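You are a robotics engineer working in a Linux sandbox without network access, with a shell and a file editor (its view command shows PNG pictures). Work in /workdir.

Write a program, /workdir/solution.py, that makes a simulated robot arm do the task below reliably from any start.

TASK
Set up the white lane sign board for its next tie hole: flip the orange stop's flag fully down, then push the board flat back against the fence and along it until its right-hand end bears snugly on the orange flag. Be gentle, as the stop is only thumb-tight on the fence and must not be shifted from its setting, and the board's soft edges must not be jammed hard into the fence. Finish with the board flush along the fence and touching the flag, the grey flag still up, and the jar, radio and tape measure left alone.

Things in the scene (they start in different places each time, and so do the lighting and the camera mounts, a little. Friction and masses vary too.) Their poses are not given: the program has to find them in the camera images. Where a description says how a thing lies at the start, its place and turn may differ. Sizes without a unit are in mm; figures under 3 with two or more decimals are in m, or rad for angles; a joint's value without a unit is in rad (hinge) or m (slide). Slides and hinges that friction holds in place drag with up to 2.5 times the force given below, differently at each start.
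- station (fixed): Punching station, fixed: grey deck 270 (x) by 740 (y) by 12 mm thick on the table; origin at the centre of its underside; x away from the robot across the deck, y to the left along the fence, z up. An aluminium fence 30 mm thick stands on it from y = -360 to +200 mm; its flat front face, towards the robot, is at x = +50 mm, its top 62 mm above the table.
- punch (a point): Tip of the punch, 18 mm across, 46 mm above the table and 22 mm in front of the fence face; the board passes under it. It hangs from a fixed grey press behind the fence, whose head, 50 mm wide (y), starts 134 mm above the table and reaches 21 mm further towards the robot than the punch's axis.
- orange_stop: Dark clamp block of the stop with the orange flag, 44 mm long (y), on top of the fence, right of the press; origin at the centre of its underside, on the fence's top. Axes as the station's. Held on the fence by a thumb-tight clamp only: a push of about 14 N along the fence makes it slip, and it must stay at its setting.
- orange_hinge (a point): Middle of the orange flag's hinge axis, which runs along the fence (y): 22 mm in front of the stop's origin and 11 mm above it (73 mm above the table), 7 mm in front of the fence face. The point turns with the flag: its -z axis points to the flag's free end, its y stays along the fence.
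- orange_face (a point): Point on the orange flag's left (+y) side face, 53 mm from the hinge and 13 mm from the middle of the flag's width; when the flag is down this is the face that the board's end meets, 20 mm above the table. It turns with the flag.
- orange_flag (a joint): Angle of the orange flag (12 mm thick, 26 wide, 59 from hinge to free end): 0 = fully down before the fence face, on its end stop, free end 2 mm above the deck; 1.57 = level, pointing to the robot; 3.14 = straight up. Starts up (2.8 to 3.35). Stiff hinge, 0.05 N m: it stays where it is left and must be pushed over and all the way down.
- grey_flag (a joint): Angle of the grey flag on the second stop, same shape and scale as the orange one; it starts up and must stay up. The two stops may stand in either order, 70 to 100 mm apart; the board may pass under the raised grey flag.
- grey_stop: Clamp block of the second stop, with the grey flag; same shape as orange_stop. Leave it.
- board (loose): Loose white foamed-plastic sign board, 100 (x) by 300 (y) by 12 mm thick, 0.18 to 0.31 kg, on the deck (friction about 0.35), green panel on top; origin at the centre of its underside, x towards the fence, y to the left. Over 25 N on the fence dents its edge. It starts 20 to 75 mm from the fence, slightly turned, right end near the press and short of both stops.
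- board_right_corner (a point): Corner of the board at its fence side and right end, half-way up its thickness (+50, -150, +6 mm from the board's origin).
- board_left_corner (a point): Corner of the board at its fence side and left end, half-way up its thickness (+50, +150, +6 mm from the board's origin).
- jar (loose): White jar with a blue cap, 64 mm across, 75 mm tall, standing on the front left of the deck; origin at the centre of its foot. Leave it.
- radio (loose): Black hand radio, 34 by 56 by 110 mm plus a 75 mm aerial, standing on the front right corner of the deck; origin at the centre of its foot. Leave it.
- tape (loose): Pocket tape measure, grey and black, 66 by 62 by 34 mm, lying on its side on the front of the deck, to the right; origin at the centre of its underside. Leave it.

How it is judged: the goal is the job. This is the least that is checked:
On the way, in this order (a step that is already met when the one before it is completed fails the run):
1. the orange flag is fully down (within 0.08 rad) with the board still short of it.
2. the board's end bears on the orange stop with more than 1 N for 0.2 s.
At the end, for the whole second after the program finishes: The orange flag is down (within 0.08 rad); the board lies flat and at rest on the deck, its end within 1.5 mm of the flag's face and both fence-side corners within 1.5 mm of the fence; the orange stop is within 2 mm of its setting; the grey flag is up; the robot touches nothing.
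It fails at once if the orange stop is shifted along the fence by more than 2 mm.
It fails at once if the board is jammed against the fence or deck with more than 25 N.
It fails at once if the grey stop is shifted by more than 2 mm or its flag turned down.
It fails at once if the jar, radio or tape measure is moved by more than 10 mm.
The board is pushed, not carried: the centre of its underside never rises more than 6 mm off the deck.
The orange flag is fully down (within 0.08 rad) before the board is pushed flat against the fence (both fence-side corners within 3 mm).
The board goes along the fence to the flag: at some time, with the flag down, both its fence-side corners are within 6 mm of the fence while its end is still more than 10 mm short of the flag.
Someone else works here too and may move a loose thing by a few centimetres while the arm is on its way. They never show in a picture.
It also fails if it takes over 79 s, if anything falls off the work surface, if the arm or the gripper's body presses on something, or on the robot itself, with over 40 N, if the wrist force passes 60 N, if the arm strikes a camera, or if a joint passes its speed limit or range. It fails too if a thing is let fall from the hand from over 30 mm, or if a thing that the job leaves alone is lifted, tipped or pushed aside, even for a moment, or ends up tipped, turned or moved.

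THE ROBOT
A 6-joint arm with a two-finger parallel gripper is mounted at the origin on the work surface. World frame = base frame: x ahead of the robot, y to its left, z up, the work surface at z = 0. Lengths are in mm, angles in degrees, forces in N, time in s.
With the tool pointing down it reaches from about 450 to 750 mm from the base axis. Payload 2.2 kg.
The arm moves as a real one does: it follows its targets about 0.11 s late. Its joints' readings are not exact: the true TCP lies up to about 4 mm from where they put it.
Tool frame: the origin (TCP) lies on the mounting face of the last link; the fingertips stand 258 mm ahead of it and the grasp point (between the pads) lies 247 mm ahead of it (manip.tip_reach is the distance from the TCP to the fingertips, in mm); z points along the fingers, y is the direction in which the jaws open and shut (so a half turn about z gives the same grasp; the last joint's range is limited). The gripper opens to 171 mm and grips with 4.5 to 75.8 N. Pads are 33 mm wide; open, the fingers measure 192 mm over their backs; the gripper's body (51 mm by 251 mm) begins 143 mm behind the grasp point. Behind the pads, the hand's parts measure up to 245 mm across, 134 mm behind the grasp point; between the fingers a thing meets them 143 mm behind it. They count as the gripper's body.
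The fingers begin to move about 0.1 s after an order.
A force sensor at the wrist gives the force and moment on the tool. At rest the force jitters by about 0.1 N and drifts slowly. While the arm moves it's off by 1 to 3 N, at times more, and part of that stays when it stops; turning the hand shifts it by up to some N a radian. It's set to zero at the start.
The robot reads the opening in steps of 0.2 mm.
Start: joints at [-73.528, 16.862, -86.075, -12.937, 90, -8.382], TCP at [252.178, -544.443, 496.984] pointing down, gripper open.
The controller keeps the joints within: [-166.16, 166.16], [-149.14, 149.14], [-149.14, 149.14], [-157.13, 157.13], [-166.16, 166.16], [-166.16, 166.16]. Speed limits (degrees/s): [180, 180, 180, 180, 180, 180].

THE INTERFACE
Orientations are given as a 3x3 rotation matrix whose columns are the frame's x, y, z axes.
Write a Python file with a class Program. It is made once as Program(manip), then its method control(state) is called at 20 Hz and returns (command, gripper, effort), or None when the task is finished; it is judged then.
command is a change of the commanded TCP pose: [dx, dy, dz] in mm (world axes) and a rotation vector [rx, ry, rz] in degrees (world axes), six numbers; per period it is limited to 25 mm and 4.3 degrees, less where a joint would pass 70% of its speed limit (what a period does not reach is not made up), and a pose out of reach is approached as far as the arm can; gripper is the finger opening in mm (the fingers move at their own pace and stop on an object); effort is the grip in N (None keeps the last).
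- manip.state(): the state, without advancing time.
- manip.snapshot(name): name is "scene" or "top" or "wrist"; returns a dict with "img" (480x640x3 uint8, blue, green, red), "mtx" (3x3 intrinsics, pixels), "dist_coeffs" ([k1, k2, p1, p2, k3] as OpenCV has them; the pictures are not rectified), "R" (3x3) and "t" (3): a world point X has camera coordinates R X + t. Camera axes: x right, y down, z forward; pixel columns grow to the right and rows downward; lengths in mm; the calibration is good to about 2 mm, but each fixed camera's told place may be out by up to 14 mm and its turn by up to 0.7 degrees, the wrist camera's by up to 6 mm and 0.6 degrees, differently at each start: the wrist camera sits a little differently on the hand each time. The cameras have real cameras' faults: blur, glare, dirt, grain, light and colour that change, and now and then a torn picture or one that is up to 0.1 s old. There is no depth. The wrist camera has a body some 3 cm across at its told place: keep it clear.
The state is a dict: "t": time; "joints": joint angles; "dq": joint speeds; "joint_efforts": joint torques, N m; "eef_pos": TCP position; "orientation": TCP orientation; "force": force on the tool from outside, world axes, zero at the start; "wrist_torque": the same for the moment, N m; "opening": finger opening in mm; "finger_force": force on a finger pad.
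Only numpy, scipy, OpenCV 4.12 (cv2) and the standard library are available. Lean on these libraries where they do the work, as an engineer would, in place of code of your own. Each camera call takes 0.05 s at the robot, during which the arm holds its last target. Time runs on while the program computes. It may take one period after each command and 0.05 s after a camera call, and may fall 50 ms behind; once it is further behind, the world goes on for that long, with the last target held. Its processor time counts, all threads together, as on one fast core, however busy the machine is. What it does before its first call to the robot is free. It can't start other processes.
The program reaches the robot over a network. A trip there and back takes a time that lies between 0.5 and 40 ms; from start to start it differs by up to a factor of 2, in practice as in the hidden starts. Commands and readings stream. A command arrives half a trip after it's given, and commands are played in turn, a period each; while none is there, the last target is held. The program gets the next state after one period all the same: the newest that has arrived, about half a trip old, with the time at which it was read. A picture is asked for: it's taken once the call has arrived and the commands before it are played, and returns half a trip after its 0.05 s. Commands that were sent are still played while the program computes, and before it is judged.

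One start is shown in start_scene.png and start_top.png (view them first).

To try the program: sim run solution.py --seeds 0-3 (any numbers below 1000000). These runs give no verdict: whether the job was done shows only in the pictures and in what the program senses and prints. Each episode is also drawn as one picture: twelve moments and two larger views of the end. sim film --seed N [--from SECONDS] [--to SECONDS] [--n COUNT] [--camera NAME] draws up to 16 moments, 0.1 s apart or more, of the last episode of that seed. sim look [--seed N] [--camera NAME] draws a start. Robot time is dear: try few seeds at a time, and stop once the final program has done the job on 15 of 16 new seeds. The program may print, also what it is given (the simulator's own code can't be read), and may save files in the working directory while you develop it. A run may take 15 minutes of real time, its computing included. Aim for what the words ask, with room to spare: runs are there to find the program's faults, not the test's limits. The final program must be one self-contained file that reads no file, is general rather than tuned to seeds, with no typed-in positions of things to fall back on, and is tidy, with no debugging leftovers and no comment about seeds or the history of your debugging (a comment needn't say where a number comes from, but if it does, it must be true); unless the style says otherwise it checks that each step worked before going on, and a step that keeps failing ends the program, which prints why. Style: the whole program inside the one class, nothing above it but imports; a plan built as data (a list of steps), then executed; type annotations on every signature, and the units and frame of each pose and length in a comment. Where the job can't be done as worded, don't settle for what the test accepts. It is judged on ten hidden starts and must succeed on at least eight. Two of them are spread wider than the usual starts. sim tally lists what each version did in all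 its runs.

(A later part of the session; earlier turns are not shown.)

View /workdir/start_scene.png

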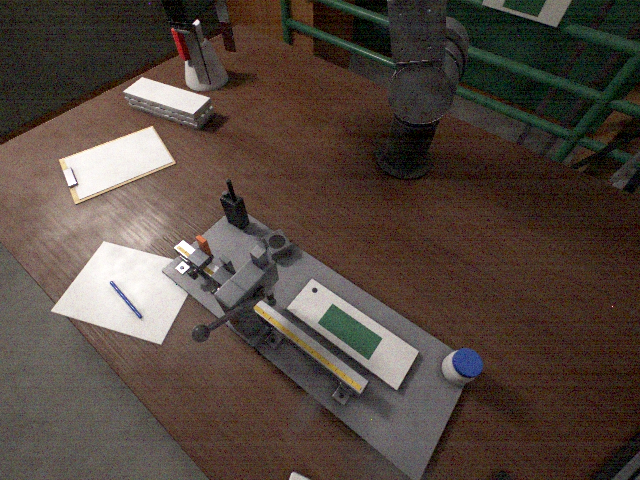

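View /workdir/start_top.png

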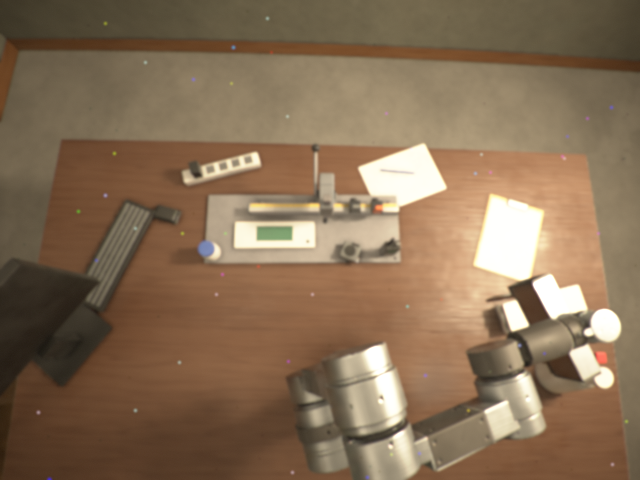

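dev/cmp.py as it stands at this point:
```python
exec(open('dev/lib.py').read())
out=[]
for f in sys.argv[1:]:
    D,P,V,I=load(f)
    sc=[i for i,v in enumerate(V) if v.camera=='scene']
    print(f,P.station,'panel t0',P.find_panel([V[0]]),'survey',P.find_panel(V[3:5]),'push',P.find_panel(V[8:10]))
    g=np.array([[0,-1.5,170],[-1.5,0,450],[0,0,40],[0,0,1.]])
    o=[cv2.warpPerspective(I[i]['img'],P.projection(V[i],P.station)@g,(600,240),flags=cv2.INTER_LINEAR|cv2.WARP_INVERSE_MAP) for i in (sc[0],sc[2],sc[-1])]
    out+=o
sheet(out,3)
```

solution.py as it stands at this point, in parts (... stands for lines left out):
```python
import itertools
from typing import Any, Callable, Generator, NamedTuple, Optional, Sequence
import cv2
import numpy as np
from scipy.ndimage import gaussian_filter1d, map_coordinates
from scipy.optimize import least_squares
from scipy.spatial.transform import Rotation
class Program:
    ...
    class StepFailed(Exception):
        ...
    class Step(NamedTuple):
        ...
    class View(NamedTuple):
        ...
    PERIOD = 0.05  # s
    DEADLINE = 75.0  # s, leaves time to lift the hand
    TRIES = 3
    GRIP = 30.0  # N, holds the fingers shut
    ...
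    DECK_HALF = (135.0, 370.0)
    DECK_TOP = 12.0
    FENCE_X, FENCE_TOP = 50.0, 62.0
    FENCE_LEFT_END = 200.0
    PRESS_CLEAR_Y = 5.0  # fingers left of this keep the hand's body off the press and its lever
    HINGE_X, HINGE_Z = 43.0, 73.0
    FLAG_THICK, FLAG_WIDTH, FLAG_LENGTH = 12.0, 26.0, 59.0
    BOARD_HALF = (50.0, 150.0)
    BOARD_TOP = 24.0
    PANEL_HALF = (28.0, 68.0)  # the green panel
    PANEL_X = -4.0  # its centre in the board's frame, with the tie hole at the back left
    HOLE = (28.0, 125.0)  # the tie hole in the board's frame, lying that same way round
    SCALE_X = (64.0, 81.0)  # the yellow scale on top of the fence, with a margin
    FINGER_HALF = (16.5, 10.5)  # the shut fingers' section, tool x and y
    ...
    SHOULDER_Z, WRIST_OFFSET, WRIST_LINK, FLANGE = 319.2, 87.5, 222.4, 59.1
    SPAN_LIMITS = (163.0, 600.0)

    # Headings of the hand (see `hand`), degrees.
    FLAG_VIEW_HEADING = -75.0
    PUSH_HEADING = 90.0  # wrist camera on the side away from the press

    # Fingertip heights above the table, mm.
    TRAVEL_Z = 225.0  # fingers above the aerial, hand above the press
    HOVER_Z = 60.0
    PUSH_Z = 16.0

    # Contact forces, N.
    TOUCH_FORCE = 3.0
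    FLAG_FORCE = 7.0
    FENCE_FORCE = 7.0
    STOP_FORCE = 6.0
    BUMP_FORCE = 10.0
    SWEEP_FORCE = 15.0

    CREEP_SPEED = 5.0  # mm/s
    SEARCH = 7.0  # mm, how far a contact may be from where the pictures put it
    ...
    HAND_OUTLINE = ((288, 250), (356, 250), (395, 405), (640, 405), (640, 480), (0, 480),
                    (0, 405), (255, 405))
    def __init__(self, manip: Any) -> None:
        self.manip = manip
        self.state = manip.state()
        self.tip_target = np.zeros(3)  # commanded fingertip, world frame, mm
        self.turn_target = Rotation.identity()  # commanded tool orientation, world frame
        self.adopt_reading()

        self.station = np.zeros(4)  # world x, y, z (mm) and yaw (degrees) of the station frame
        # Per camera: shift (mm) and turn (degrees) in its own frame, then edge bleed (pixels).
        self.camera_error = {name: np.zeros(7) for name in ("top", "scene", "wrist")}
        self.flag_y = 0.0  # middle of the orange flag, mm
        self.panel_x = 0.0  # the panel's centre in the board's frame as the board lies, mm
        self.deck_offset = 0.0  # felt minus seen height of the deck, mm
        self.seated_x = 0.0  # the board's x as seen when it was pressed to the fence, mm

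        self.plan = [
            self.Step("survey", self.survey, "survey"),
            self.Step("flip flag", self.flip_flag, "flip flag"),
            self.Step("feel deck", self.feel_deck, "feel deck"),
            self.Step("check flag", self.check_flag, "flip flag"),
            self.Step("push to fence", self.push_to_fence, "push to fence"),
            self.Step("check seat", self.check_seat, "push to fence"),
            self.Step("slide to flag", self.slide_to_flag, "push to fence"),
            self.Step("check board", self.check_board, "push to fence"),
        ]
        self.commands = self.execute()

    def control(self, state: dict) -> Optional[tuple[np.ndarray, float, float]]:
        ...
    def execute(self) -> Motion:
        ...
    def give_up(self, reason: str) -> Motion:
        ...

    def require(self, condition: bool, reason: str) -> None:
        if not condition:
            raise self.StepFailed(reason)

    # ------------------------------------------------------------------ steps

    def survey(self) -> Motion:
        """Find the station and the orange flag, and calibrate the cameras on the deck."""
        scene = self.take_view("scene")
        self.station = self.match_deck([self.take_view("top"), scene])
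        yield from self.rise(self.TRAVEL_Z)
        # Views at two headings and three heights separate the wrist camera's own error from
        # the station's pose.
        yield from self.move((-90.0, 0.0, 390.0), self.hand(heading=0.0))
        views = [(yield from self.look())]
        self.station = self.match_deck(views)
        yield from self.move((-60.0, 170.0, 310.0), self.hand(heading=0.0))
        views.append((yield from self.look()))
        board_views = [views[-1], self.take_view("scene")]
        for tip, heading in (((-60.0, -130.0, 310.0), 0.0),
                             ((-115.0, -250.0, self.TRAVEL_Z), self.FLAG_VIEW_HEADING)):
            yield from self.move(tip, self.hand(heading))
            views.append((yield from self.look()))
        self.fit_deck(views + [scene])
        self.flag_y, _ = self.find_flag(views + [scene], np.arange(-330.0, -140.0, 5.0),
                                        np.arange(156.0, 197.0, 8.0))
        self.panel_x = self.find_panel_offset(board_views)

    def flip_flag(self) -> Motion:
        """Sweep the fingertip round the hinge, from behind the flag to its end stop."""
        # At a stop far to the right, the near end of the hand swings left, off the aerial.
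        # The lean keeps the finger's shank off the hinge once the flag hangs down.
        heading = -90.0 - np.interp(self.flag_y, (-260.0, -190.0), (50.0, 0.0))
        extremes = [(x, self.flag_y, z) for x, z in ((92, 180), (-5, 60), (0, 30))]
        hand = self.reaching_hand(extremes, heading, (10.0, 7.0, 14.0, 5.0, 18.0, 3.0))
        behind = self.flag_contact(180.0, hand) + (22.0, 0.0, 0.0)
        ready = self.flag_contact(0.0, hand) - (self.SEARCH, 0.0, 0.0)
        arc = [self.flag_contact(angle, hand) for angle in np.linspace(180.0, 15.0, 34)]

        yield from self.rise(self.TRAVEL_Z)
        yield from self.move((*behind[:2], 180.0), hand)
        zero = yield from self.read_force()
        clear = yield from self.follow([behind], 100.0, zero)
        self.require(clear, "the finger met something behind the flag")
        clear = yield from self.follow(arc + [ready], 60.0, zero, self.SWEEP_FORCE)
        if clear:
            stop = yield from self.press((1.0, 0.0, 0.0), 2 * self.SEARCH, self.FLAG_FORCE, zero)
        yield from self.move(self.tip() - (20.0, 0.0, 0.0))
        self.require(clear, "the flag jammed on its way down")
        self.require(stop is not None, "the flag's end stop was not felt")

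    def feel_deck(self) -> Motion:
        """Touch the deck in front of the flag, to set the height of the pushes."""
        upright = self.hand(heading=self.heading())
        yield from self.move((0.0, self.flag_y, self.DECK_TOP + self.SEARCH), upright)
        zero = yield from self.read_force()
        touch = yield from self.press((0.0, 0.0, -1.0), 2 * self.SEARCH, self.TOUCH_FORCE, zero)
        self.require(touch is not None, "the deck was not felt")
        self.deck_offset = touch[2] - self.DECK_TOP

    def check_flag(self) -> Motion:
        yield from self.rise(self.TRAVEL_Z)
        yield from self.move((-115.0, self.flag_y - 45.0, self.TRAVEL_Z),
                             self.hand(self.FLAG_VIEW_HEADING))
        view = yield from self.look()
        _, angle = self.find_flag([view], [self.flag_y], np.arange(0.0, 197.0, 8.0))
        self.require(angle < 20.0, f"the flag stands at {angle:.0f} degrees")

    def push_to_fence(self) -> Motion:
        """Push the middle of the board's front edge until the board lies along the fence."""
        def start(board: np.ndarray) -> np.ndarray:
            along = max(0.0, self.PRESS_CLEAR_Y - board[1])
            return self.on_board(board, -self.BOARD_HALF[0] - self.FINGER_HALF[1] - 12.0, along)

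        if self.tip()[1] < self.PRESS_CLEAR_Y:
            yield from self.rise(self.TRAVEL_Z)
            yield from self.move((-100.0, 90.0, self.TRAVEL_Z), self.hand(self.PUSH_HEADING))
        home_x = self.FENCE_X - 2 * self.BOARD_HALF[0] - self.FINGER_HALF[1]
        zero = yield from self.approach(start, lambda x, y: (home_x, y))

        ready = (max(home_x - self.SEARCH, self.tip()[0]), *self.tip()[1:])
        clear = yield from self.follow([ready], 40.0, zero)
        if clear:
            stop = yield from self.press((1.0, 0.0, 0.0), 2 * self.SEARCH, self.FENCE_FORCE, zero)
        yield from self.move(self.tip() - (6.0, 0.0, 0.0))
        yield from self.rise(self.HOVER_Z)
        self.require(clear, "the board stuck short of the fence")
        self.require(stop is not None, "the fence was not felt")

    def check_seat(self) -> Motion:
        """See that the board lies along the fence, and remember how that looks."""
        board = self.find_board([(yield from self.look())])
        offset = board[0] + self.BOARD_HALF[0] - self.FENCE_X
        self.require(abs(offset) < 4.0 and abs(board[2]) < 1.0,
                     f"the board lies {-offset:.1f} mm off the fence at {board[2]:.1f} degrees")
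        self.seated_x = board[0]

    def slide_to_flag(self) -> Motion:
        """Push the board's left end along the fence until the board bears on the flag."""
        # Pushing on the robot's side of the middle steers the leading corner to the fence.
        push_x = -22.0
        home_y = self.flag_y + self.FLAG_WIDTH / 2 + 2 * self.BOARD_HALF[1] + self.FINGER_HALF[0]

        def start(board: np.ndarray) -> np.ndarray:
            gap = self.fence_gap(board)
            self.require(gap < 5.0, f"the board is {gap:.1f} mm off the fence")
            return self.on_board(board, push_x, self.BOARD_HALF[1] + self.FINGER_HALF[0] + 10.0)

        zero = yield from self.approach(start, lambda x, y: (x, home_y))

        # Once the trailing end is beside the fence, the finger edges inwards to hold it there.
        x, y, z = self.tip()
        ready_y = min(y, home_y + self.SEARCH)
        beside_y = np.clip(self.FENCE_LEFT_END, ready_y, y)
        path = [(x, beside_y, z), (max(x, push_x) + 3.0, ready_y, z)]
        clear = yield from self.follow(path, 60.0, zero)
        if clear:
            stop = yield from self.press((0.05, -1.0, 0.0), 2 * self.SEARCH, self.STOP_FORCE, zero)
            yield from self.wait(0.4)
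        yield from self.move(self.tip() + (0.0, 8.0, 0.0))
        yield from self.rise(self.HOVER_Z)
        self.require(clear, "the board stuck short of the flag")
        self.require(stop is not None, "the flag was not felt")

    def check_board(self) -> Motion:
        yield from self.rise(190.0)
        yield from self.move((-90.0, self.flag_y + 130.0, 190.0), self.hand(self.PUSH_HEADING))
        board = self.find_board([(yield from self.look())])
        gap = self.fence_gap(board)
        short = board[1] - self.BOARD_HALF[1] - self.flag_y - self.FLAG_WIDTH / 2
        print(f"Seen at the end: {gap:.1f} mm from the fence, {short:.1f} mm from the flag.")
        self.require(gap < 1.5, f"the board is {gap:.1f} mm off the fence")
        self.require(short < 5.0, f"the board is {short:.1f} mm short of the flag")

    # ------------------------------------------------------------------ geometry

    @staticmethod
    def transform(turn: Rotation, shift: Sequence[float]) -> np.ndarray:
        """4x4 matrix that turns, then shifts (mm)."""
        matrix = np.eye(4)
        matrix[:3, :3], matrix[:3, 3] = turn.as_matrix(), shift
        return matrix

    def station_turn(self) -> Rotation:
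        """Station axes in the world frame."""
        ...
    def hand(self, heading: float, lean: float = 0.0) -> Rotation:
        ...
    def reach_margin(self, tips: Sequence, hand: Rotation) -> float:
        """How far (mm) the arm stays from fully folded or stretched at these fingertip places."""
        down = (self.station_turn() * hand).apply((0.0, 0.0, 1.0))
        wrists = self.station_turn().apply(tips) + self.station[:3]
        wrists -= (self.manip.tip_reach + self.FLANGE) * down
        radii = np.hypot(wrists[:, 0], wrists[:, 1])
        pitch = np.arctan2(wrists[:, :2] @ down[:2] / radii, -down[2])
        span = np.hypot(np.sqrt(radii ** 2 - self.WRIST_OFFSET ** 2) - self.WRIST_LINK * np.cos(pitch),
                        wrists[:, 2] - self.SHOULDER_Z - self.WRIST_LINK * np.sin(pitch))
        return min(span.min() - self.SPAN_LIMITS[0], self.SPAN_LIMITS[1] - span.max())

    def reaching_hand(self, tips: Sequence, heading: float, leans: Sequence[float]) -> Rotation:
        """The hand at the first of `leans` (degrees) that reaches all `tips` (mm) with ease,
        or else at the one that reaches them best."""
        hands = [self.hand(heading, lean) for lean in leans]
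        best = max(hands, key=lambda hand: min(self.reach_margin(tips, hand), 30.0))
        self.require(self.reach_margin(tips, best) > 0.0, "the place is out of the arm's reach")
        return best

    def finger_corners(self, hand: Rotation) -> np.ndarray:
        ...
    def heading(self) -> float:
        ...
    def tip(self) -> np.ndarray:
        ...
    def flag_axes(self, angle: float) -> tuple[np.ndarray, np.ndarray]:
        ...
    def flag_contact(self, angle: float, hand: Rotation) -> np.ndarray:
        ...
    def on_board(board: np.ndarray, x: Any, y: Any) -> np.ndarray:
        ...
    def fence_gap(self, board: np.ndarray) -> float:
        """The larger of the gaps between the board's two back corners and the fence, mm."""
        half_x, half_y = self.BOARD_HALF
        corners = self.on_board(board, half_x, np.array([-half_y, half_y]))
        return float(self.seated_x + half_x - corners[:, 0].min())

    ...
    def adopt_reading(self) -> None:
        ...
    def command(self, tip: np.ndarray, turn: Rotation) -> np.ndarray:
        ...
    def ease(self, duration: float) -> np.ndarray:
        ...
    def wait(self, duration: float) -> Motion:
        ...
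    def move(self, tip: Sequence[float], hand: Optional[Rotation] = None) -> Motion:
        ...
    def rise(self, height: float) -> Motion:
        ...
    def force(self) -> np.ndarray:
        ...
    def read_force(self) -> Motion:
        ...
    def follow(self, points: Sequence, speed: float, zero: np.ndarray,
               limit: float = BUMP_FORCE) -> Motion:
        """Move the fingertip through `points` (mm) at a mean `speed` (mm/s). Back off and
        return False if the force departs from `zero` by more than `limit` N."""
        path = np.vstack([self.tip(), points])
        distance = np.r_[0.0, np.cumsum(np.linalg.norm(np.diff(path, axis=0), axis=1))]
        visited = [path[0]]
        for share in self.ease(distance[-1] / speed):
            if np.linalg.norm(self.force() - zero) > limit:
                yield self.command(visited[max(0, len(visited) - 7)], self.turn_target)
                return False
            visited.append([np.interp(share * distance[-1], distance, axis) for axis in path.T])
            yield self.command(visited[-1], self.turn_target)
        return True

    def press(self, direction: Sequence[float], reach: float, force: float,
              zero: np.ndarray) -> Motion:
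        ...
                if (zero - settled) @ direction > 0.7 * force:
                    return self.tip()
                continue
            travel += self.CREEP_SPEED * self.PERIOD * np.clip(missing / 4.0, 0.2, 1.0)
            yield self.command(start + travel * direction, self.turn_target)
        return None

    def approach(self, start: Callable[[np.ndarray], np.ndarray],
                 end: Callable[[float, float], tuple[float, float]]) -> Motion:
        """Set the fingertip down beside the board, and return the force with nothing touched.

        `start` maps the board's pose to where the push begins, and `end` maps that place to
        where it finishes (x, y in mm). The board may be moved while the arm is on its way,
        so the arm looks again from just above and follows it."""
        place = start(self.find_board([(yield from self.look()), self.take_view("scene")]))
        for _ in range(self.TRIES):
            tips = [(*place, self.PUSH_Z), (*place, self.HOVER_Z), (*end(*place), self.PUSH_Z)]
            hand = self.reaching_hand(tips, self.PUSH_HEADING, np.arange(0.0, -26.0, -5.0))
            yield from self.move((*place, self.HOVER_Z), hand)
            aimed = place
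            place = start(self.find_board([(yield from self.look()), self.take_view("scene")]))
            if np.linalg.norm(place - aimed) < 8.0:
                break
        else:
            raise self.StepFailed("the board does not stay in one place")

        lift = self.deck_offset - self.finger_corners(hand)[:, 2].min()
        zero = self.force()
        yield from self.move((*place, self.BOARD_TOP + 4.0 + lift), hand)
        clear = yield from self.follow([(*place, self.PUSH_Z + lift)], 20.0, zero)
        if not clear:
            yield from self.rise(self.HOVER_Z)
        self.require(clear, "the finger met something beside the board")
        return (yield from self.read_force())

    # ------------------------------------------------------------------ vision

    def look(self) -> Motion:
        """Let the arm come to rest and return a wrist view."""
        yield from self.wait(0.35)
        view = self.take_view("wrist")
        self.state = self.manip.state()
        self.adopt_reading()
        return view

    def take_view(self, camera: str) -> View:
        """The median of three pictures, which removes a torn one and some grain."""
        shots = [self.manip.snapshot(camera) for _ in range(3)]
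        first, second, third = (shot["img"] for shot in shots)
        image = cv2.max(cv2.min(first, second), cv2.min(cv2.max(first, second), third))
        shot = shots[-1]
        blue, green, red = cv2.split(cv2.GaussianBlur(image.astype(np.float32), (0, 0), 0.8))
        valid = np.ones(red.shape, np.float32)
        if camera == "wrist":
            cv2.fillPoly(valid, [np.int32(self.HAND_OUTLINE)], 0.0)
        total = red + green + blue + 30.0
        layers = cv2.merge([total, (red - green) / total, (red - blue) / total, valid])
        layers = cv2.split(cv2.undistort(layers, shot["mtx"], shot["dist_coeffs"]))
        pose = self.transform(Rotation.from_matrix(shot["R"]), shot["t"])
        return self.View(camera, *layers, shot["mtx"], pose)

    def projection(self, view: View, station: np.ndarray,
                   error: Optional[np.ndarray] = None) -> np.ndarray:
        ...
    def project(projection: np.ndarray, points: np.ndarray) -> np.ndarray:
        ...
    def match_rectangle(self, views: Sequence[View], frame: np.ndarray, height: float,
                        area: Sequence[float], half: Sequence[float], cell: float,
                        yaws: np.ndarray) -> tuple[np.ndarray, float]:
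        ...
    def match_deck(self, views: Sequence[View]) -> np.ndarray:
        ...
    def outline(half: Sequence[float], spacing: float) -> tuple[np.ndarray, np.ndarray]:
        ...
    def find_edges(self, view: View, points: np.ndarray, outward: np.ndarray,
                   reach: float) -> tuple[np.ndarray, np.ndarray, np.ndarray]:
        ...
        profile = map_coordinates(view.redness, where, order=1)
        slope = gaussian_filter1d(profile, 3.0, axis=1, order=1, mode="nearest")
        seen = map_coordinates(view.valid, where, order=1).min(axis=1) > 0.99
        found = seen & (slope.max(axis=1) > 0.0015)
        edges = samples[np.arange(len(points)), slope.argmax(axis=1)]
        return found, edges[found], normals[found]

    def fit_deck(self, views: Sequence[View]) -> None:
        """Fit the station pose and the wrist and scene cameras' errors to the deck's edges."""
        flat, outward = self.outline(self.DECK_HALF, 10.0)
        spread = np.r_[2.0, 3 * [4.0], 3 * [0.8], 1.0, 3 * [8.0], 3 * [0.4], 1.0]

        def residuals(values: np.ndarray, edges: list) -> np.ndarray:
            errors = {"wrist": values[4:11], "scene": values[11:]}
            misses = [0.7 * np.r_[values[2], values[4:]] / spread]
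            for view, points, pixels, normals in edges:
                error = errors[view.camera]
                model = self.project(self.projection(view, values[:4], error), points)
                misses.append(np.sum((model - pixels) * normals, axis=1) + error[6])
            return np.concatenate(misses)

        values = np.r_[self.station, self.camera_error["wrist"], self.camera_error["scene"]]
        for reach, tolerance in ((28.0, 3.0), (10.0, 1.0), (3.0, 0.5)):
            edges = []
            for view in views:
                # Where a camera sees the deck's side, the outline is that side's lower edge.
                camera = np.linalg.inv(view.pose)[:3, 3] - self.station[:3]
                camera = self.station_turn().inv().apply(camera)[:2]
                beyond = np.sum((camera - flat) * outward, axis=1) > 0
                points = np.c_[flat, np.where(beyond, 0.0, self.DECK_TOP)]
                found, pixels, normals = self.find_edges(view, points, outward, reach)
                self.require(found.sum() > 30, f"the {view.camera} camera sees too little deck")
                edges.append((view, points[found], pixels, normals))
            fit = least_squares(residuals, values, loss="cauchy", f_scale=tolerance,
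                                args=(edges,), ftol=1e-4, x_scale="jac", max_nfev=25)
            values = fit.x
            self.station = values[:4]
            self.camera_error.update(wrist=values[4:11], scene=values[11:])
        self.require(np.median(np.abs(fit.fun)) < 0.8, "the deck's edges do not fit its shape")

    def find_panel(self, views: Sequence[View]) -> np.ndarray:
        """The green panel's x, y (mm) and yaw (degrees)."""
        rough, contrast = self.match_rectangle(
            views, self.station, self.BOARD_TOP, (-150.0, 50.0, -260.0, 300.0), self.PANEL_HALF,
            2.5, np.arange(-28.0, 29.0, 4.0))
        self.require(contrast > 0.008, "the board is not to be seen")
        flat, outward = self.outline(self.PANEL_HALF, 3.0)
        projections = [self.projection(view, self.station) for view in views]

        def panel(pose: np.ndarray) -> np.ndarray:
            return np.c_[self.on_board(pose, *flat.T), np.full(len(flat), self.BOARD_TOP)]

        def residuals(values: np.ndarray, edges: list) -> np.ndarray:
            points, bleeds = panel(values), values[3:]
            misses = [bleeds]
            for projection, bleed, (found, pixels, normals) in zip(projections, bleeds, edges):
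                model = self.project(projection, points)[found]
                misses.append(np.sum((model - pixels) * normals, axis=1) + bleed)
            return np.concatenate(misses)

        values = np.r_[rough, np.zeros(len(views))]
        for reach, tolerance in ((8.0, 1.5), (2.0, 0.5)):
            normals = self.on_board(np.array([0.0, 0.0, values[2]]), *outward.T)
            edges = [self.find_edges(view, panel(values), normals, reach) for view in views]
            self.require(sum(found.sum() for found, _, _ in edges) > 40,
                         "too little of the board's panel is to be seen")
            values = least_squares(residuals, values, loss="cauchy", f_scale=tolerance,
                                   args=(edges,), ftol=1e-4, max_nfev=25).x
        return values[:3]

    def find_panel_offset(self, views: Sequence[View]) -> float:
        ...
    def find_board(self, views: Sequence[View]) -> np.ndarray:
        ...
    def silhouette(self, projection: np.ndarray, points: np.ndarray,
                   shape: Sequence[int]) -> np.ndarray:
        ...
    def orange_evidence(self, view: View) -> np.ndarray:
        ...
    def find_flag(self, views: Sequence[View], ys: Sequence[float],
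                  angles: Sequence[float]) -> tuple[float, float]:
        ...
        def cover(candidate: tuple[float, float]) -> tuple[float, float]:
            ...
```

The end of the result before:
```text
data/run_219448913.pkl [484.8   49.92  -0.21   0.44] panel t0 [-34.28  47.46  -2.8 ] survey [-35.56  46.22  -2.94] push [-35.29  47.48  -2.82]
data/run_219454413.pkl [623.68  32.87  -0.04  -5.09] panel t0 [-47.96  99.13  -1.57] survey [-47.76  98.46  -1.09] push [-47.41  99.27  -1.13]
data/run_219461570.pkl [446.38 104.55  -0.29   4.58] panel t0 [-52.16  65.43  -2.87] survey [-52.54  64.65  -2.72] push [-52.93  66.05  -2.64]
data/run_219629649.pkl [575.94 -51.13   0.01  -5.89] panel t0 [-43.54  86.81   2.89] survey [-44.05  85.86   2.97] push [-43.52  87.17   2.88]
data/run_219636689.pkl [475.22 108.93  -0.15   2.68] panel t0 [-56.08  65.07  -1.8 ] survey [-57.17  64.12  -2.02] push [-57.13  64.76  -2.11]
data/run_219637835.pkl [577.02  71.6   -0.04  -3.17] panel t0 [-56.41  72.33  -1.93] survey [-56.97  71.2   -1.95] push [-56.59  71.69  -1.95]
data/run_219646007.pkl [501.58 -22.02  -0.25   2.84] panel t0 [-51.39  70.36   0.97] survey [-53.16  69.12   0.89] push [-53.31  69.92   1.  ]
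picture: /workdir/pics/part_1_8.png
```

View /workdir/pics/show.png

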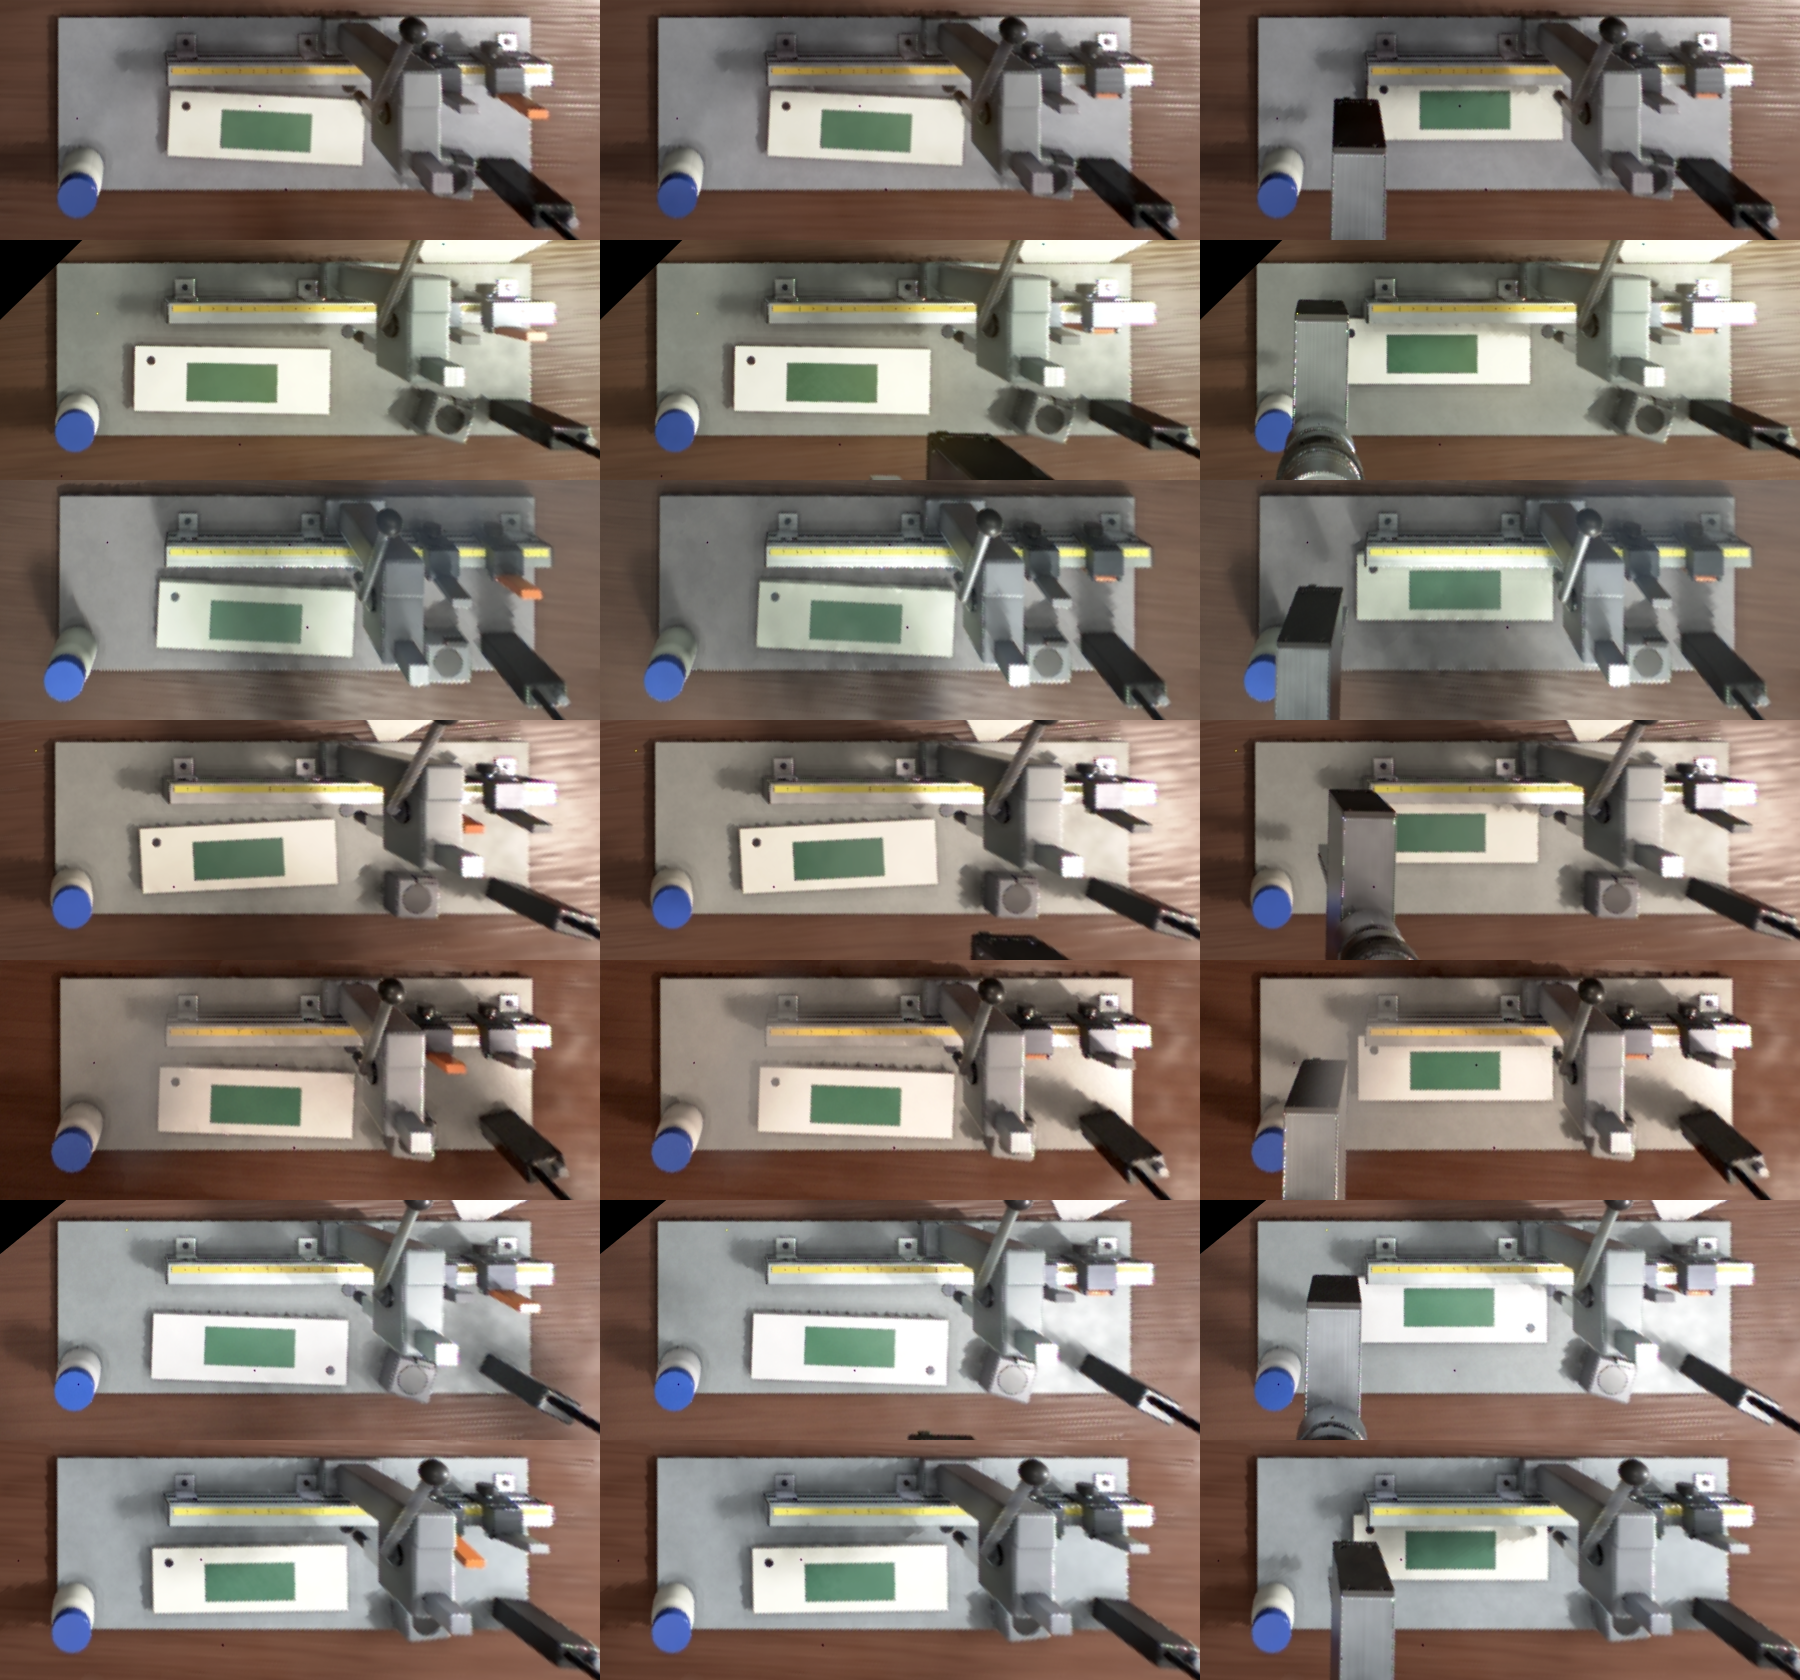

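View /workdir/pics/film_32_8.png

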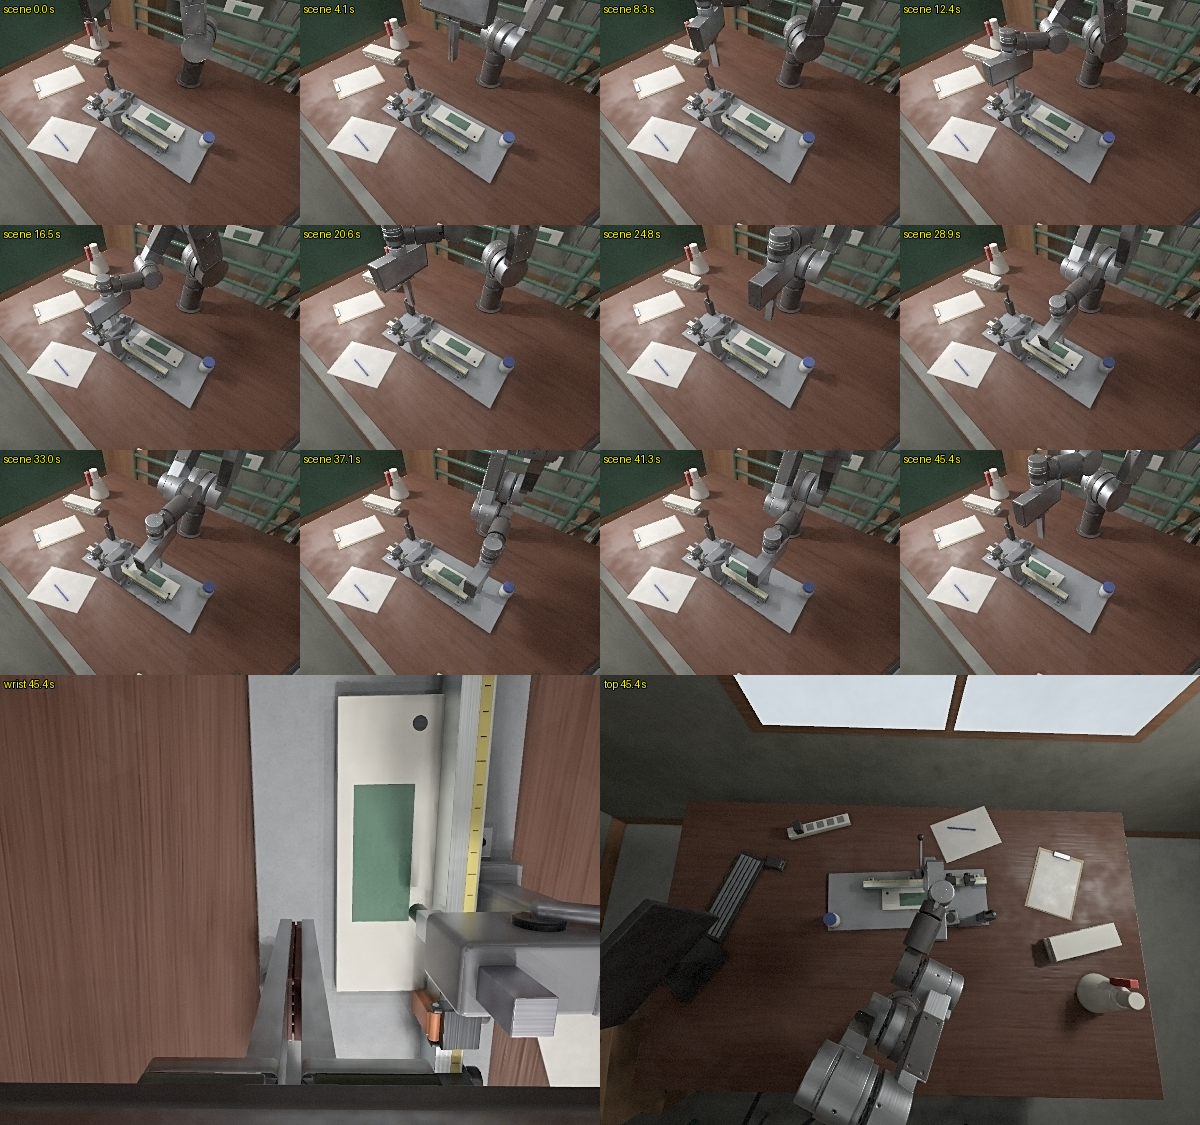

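```bash
cd /workdir; python3 - <<'E'
exec(open('dev/lib.py').read())
D,P,V,I=load('data/run_219461570.pkl')
ims=[]
import itertools
for f,idx in (('data/run_219454413.pkl',(0,2,5,6)),):
    D,P,V,I=load(f)
    for i in idx:
        im=cv2.undistort(I[i]['img'],I[i]['mtx'],I[i]['dist_coeffs']); pr=P.projection(V[i],P.station)
        for x in (50,100,150,200):
            for z,c in ((200,(255,0,0)),(250,(0,255,0)),(300,(0,0,255)),(350,(255,0,255))):
                cv2.circle(im,tuple(np.int32(P.project(pr,np.array([[x,-50,z]]))[0])),2,c,-1)
        ims.append(im if i else cv2.resize(im[170:350,110:350],(640,480),interpolation=cv2.INTER_CUBIC))
sheet(ims,2)
rng=np.random.default_rng(0)
for f in sorted(glob.glob('data/run_*')):
    D,P,V,I=load(f); T=P.station.copy(); vs=[V[i] for i in (2,3,5,6,0)]; E0={k:v.copy() for k,v in P.camera_error.items()}
    P.camera_error={k:np.zeros(7) for k in E0}
    r=P.match_deck([V[0],V[1],V[2]])-T; res=[]
    for d in ([20,25,0,2],[-20,25,0,-2],[20,-25,0,-2],[-20,-25,0,2],[0,40,0,0],[0,-40,0,0]):
        P.camera_error={k:np.zeros(7) for k in E0}; P.station=T+d
        try: P.fit_deck(vs); res.append(round(abs(P.station-T).max(),1))
        except Exception as e: res.append('X')
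    print(r,*res)
E
```

View /workdir/pics/show.png

```text
[-2.8   2.08  0.21  1.56] 0.0 30.0 0.1 0.1 25.9 24.0
[-3.68 13.13  0.04  1.09] X 23.0 0.0 0.0 X 0.4
[-6.38 19.45  0.29  1.42] 0.1 19.8 0.0 0.1 0.3 23.3
[-9.94  1.13 -0.01 -0.11] 35.1 0.0 0.0 0.0 X 0.0
[0.78 9.07 0.15 1.32] X 0.0 0.0 0.0 11.1 23.0
[0.98 4.4  0.04 1.17] 0.1 0.1 0.0 0.1 X 0.0
[-1.58 -3.98  0.25  1.16] 0.1 0.0 0.0 0.0 27.8 2.4
```

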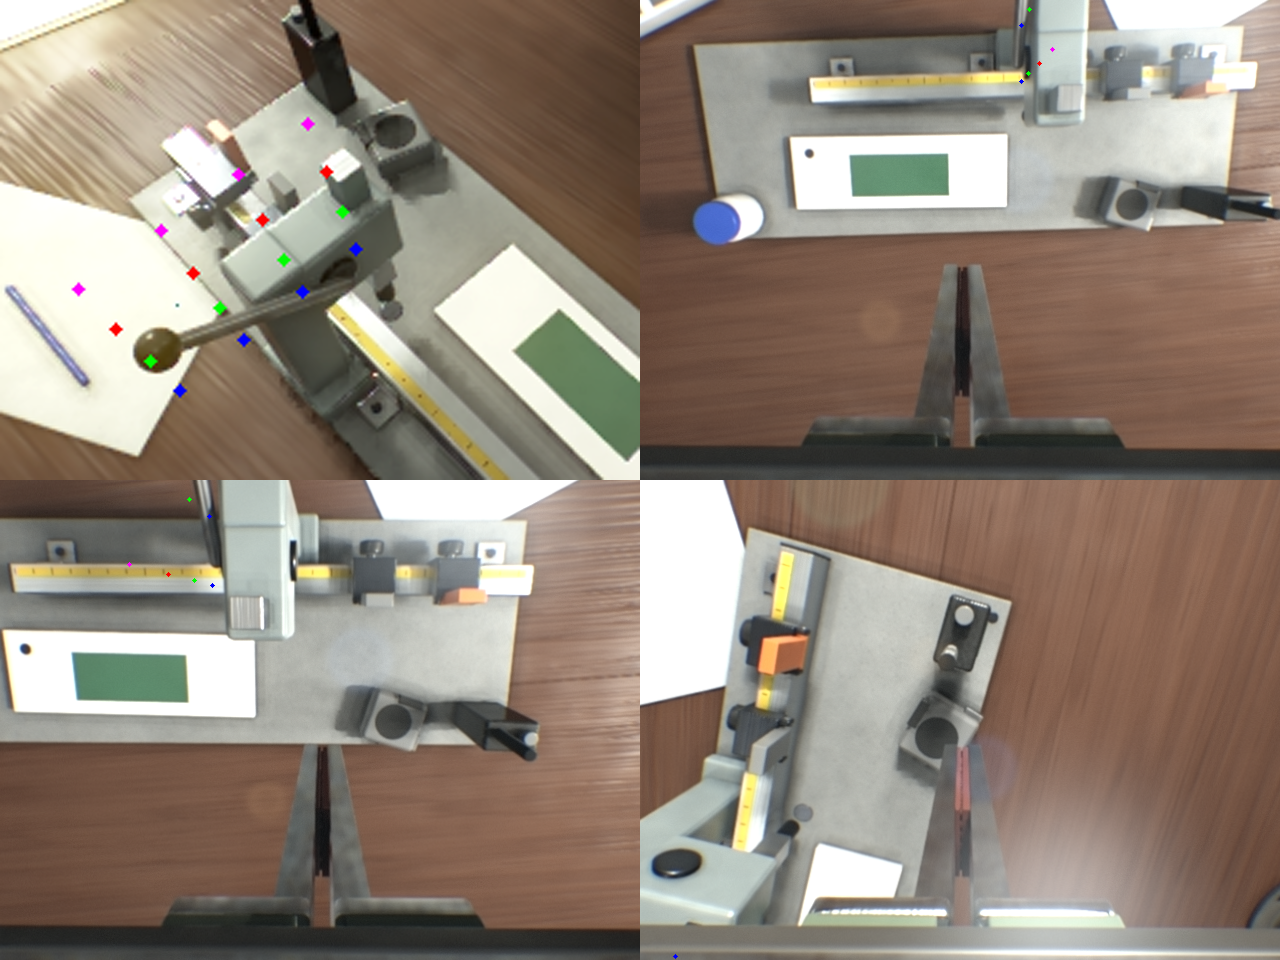

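```bash
cd /workdir; python3 - <<'E'
s=open('solution.py').read()
def rep(a,b):
    global s
    assert s.count(a)==1,a
    s=s.replace(a,b)
def between(a,b,new):
    global s
    i=s.index(a); j=s.index(b,i) if b else len(s); s=s[:i]+new+s[j:]

between("    def fit_deck(","    def find_panel(",'''    def deck_edges(self, view: View, reach: float) -> tuple[np.ndarray, ...]:
        """Points of the deck's outline (mm) that show an edge within `reach` mm, their outward
        normals, and the edges' pixels and picture normals."""
        flat, outward = self.outline(self.DECK_HALF, 10.0)
        # Where a camera sees the deck's side, the outline is that side's lower edge.
        camera = self.station_turn().inv().apply(np.linalg.inv(view.pose)[:3, 3] - self.station[:3])
        beyond = np.sum((camera[:2] - flat) * outward, axis=1) > 0
        points = np.c_[flat, np.where(beyond, 0.0, self.DECK_TOP)]
        # Green and blue things on the deck are levelled to its grey, so they make no edges.
        on_deck = self.silhouette(self.projection(view, self.station), points, view.valid.shape)
        self.require(on_deck.any(), f"the deck is outside the {view.camera} picture")
        levelled = np.maximum(view.redness, np.median(view.redness[on_deck]) - 0.02)
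        found, pixels, normals = self.find_edges(view._replace(redness=levelled), points, outward,
                                                 reach)
        return points[found], outward[found], pixels, normals

    def fit_deck(self, views: Sequence[View]) -> None:
        """Fit the station pose and the wrist and scene cameras' errors to the deck's edges."""
        # Expected sizes of the station's height and of the two cameras' errors.
        spread = np.r_[2.0, 3 * [4.0], 3 * [0.8], 1.0, 3 * [8.0], 3 * [0.4], 1.0]

        def misses(values: np.ndarray, view: View, edges: tuple) -> np.ndarray:
            """Distances from the modelled outline to the edges found, pixels."""
            points, _, pixels, normals = edges
            error = values[4:11] if view.camera == "wrist" else values[11:]
            model = self.project(self.projection(view, values[:4], error), points)
            return np.sum((model - pixels) * normals, axis=1) + error[6]

        def residuals(values: np.ndarray, found: list) -> np.ndarray:
            prior = 0.7 * np.r_[values[2], values[4:]] / spread
            return np.concatenate([prior] + [misses(values, *pair) for pair in found])

        values = np.r_[self.station, self.camera_error["wrist"], self.camera_error["scene"]]
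        for reach, loss, tolerance in ((45.0, "soft_l1", 2.0), (25.0, "soft_l1", 1.0),
                                       (10.0, "cauchy", 1.0), (3.0, "cauchy", 0.5)):
            found = [(view, self.deck_edges(view, reach)) for view in views]
            found = [(view, edges) for view, edges in found if len(edges[0])]
            values = least_squares(residuals, values, loss=loss, f_scale=tolerance, args=(found,),
                                   ftol=1e-4, x_scale="jac", max_nfev=25).x
            self.station = values[:4]
            self.camera_error.update(wrist=values[4:11], scene=values[11:])

        fitting = [edges[1][np.abs(misses(values, view, edges)) < 1.5]
                   for view, edges in found if view.camera == "wrist"]
        _, per_side = np.unique(np.vstack([np.empty((0, 2)), *fitting]), axis=0, return_counts=True)
        self.require(len(per_side) == 4 and per_side.min() >= 10,
                     "the deck's outline is not found on all four sides")

''')

between("    def survey(","    def flip_flag",'''    def find_station(self) -> Motion:
        """Place the station roughly from the fixed cameras, while the arm hides nothing."""
        self.fixed_views = [self.take_view("scene"), self.take_view("top")]
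        self.station = self.match_deck(self.fixed_views)
        yield from self.rise(self.TRAVEL_Z)

    def survey(self) -> Motion:
        """Find the station and the orange flag, and calibrate the cameras on the deck."""
        for error in self.camera_error.values():
            error[:] = 0.0
        self.station = self.match_deck(self.fixed_views)
        yield from self.move((-90.0, 0.0, 390.0), self.hand(heading=0.0))
        board_views = yield from self.look_twice()
        views = [self.fixed_views[0], board_views[0]]
        self.station = self.match_deck([*self.fixed_views, board_views[0]])
        for tip, heading in self.SURVEY_POSES:
            yield from self.move(tip, self.hand(heading))
            views.append((yield from self.look()))
        self.fit_deck(views)
        self.flag_y, _ = self.find_flag(views, np.arange(-340.0, -129.0, 5.0),
                                        np.arange(156.0, 197.0, 8.0))
        self.panel_x = self.find_panel_offset(board_views)

''')
rep('''        self.station = self.match_deck(self.fixed_views)
        yield from self.move((-90.0, 0.0''','''        if self.tip()[1] > -self.DECK_HALF[1]:
            self.station = self.match_deck(self.fixed_views)
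        yield from self.move((-90.0, 0.0''') if False else None
rep('''            self.Step("survey", self.survey, "survey"),
''','''            self.Step("find station", self.find_station, "find station"),
            self.Step("survey", self.survey, "survey"),
''')
rep('''        self.station = np.zeros(4)''','''        self.fixed_views: list[Program.View] = []  # scene and top, before the arm has moved
        self.station = np.zeros(4)''')
rep('''    # Fingertip heights''','''    # Fingertip positions (mm) and headings for the survey. Seeing the deck's ends at several
    # headings separates the wrist camera's own error from the station's pose.
    SURVEY_POSES = (((-60.0, 170.0, 310.0), 0.0), ((-80.0, 230.0, 260.0), 70.0),
                    ((-60.0, -130.0, 310.0), 0.0), ((-115.0, -250.0, 225.0), FLAG_VIEW_HEADING))

    # Fingertip heights''')
rep("FLAG_FORCE = 7.0","FLAG_FORCE = 8.0")
rep('''        if clear:
            stop = yield from self.press((1.0, 0.0, 0.0), 2 * self.SEARCH, self.FLAG_FORCE, zero)
''','''        stop = None
        if clear:
            # The end stop must stand out from the hinge's drag, however stiff that is.
            force = max(self.FLAG_FORCE, (zero - self.force())[0] + 4.0)
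            stop = yield from self.press((1.0, 0.0, 0.0), 2 * self.SEARCH, force, zero)
''')
rep('''self.DECK_TOP + self.SEARCH), upright)''','''self.DECK_TOP + 6.0), upright)''')
rep('''self.press((0.0, 0.0, -1.0), 2 * self.SEARCH, self.TOUCH_FORCE, zero)
        self.require(touch''','''self.press((0.0, 0.0, -1.0), 12.0, self.TOUCH_FORCE, zero)
        self.require(touch''')
rep('''    def check_flag(self) -> Motion:
''','''    def check_flag(self) -> Motion:
        """See that it was the orange flag that went down."""
''')
rep("_, angle = self.find_flag([view]","y, angle = self.find_flag([view]")
rep('''{angle:.0f} degrees")
''','''{angle:.0f} degrees")
        self.flag_y = (self.flag_y + y) / 2
''')
between("    def push_to_fence(","    # ------------------------------------------------------------------ geometry",'''    def push_to_fence(self) -> Motion:
        """Push the middle of the board's front edge until the board lies along the fence."""
        home_x = self.FENCE_X - 2 * self.BOARD_HALF[0] - self.FINGER_HALF[1]

        def stroke(board: np.ndarray) -> np.ndarray:
            along = max(0.0, self.PRESS_CLEAR_Y - board[1])
            start = self.on_board(board, -self.BOARD_HALF[0] - self.FINGER_HALF[1] - 12.0, along)
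            return np.array([start, (home_x, start[1])])

        if self.tip()[1] < self.PRESS_CLEAR_Y:
            yield from self.rise(self.TRAVEL_Z)
            yield from self.move((-100.0, 90.0, self.TRAVEL_Z), self.hand(self.PUSH_HEADING))
        zero = yield from self.approach(stroke)

        x, y, z = self.tip()
        clear = yield from self.follow([(max(home_x - self.SEARCH, x), y, z)], 40.0, zero)
        stop = None
        if clear:
            stop = yield from self.press((1.0, 0.0, 0.0), 2 * self.SEARCH, self.FENCE_FORCE, zero)
        yield from self.move(self.tip() - (6.0, 0.0, 0.0))
        yield from self.rise(self.HOVER_Z)
        self.require(clear, "the board stuck short of the fence")
        self.require(stop is not None, "the fence was not felt")

    def check_seat(self) -> Motion:
        """See that the board lies along the fence, and remember how that looks."""
        board = self.find_board((yield from self.look_twice()))
        gap = self.FENCE_X - self.BOARD_HALF[0] - board[0]
        self.require(abs(gap) < 5.0 and abs(board[2]) < 1.0,
                     f"the board lies {gap:.1f} mm off the fence at {board[2]:.1f} degrees")
        self.seated_x = board[0]

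    def slide_to_flag(self) -> Motion:
        """Push the board's left end along the fence until the board bears on the flag."""
        # Pushing on the robot's side of the middle steers the leading corner to the fence.
        push_x = -22.0
        home_y = self.flag_y + self.FLAG_WIDTH / 2 + 2 * self.BOARD_HALF[1] + self.FINGER_HALF[0]

        def stroke(board: np.ndarray) -> np.ndarray:
            gap = self.fence_gap(board)
            self.require(gap < 5.0, f"the board is {gap:.1f} mm off the fence")
            start = self.on_board(board, push_x, self.BOARD_HALF[1] + self.FINGER_HALF[0] + 10.0)
            return np.array([start, (push_x, home_y)])

        zero = yield from self.approach(stroke)

        # Once the trailing end is beside the fence, the finger edges inwards to hold it there.
        x, y, z = self.tip()
        ready_y = min(y, home_y + self.SEARCH)
        path = [(x, np.clip(self.FENCE_LEFT_END, ready_y, y), z),
                (max(x, push_x) + 3.0, ready_y, z)]
        clear = yield from self.follow(path, 60.0, zero)
        if clear:
            yield from self.press((0.05, -1.0, 0.0), 2 * self.SEARCH, self.STOP_FORCE, zero)
        held = yield from self.read_force()
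        yield from self.move(self.tip() + (0.0, 8.0, 0.0))
        bearing = (held - (yield from self.read_force()))[1]
        yield from self.rise(self.HOVER_Z)
        self.require(clear, "the board stuck short of the flag")
        self.require(bearing > self.STOP_FORCE / 2, "the flag was not felt")

    def check_board(self) -> Motion:
        """See, from clear above, that the board has stayed at the fence and the flag."""
        yield from self.rise(190.0)
        yield from self.move((-90.0, self.flag_y + 130.0, 190.0), self.hand(self.PUSH_HEADING))
        board = self.find_board((yield from self.look_twice()))
        gap = self.fence_gap(board)
        short = board[1] - self.BOARD_HALF[1] - self.flag_y - self.FLAG_WIDTH / 2
        self.require(gap < 1.5, f"the board is {gap:.1f} mm off the fence")
        self.require(short < 5.0, f"the board is {short:.1f} mm short of the flag")

''')
between("    def approach(","    # ------------------------------------------------------------------ vision",'''    def approach(self, stroke: Callable[[np.ndarray], np.ndarray]) -> Motion:
        """Set the fingertip down beside the board, and return the force with nothing touched.

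        `stroke` maps the board's pose to where the push starts and ends (x, y in mm). The board
        may be moved while the arm is on its way, so the arm looks again from just above."""
        start, end = stroke(self.find_board((yield from self.look_twice())))
        for _ in range(self.TRIES):
            tips = [(*start, self.HOVER_Z), (*start, self.PUSH_Z), (*end, self.PUSH_Z)]
            hand = self.reaching_hand(tips, self.PUSH_HEADING, np.arange(0.0, -26.0, -5.0))
            yield from self.move(tips[0], hand)
            aimed = start
            start, end = stroke(self.find_board((yield from self.look_twice())))
            if np.linalg.norm(start - aimed) < 8.0:
                break
        else:
            raise self.StepFailed("the board does not stay in one place")

        # Creep past the height of the board's top, in case the board is under the finger.
        lift = self.deck_offset - self.finger_corners(hand)[:, 2].min()
        zero = self.force()
        yield from self.move((*start, self.BOARD_TOP + lift + 3.0), hand)
        touch = yield from self.press((0.0, 0.0, -1.0), 5.0, self.TOUCH_FORCE, zero)
        if touch is not None:
            yield from self.rise(self.HOVER_Z)
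            raise self.StepFailed("the finger came down on the board")
        yield from self.move((*start, self.PUSH_Z + lift))
        return (yield from self.read_force())

''')
rep('''    def take_view(''','''    def look_twice(self) -> Motion:
        """A wrist view and a scene view: glare or the hand may spoil either one."""
        return [(yield from self.look()), self.take_view("scene")]

    def take_view(''')
rep('''        span = np.hypot(np.sqrt(radii ** 2 - self.WRIST_OFFSET ** 2) - self.WRIST_LINK * np.cos(pitch),
''','''        ahead = np.sqrt(radii ** 2 - self.WRIST_OFFSET ** 2)
        span = np.hypot(ahead - self.WRIST_LINK * np.cos(pitch),
''')
rep('''        best = max(hands, key=lambda hand: min(self.reach_margin(tips, hand), 30.0))
        self.require(self.reach_margin(tips, best) > 0.0, "the place is out of the arm's reach")
        return best
''','''        margins = [min(self.reach_margin(tips, hand), 30.0) for hand in hands]
        self.require(max(margins) > 0.0, "the place is out of the arm's reach")
        return hands[np.argmax(margins)]
''')
rep("len(visited) - 7","len(visited) - 6")
rep("self.require(gap < 1.5","self.require(gap < 1.5") 
rep('''between the board's two back corners and the fence, mm."""''','''between the board's two back corners and the fence, mm,
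        measured against the board as it looked when pressed to the fence."""''')
open('solution.py','w').write(s)
E
python3 - <<'E'
exec(open('dev/lib.py').read())
import time
for f in sorted(glob.glob('data/run_*')):
    D,P,V,I=load(f); T=P.station.copy(); vs=[V[i] for i in (2,3,5,6,0)]; E0={k:v.copy() for k,v in P.camera_error.items()};res=[]
    for d in ([0,0,0,0],[20,25,0,2],[-20,25,0,-2],[20,-25,0,-2],[-20,-25,0,2],[0,40,0,0],[0,-40,0,0],[0,70,0,0],[60,0,0,0]):
        P.camera_error={k:np.zeros(7) for k in E0}; P.station=T+d;t=time.time()
        try: P.fit_deck(vs); res.append(round(abs(P.station-T).max(),1))
        except P.StepFailed as e: res.append('X')
    print(*res,'%.2fs'%(time.time()-t))
E
awk 'length>100' solution.py
```

```text
Traceback (most recent call last):
  File "<stdin>", line 7, in <module>
  File "/workdir/solution.py", line 636, in fit_deck
    def misses(values: np.ndarray, view: View, edges: tuple) -> np.ndarray:
                                         ^^^^
NameError: name 'View' is not defined. Did you mean: 'self.View'?
```

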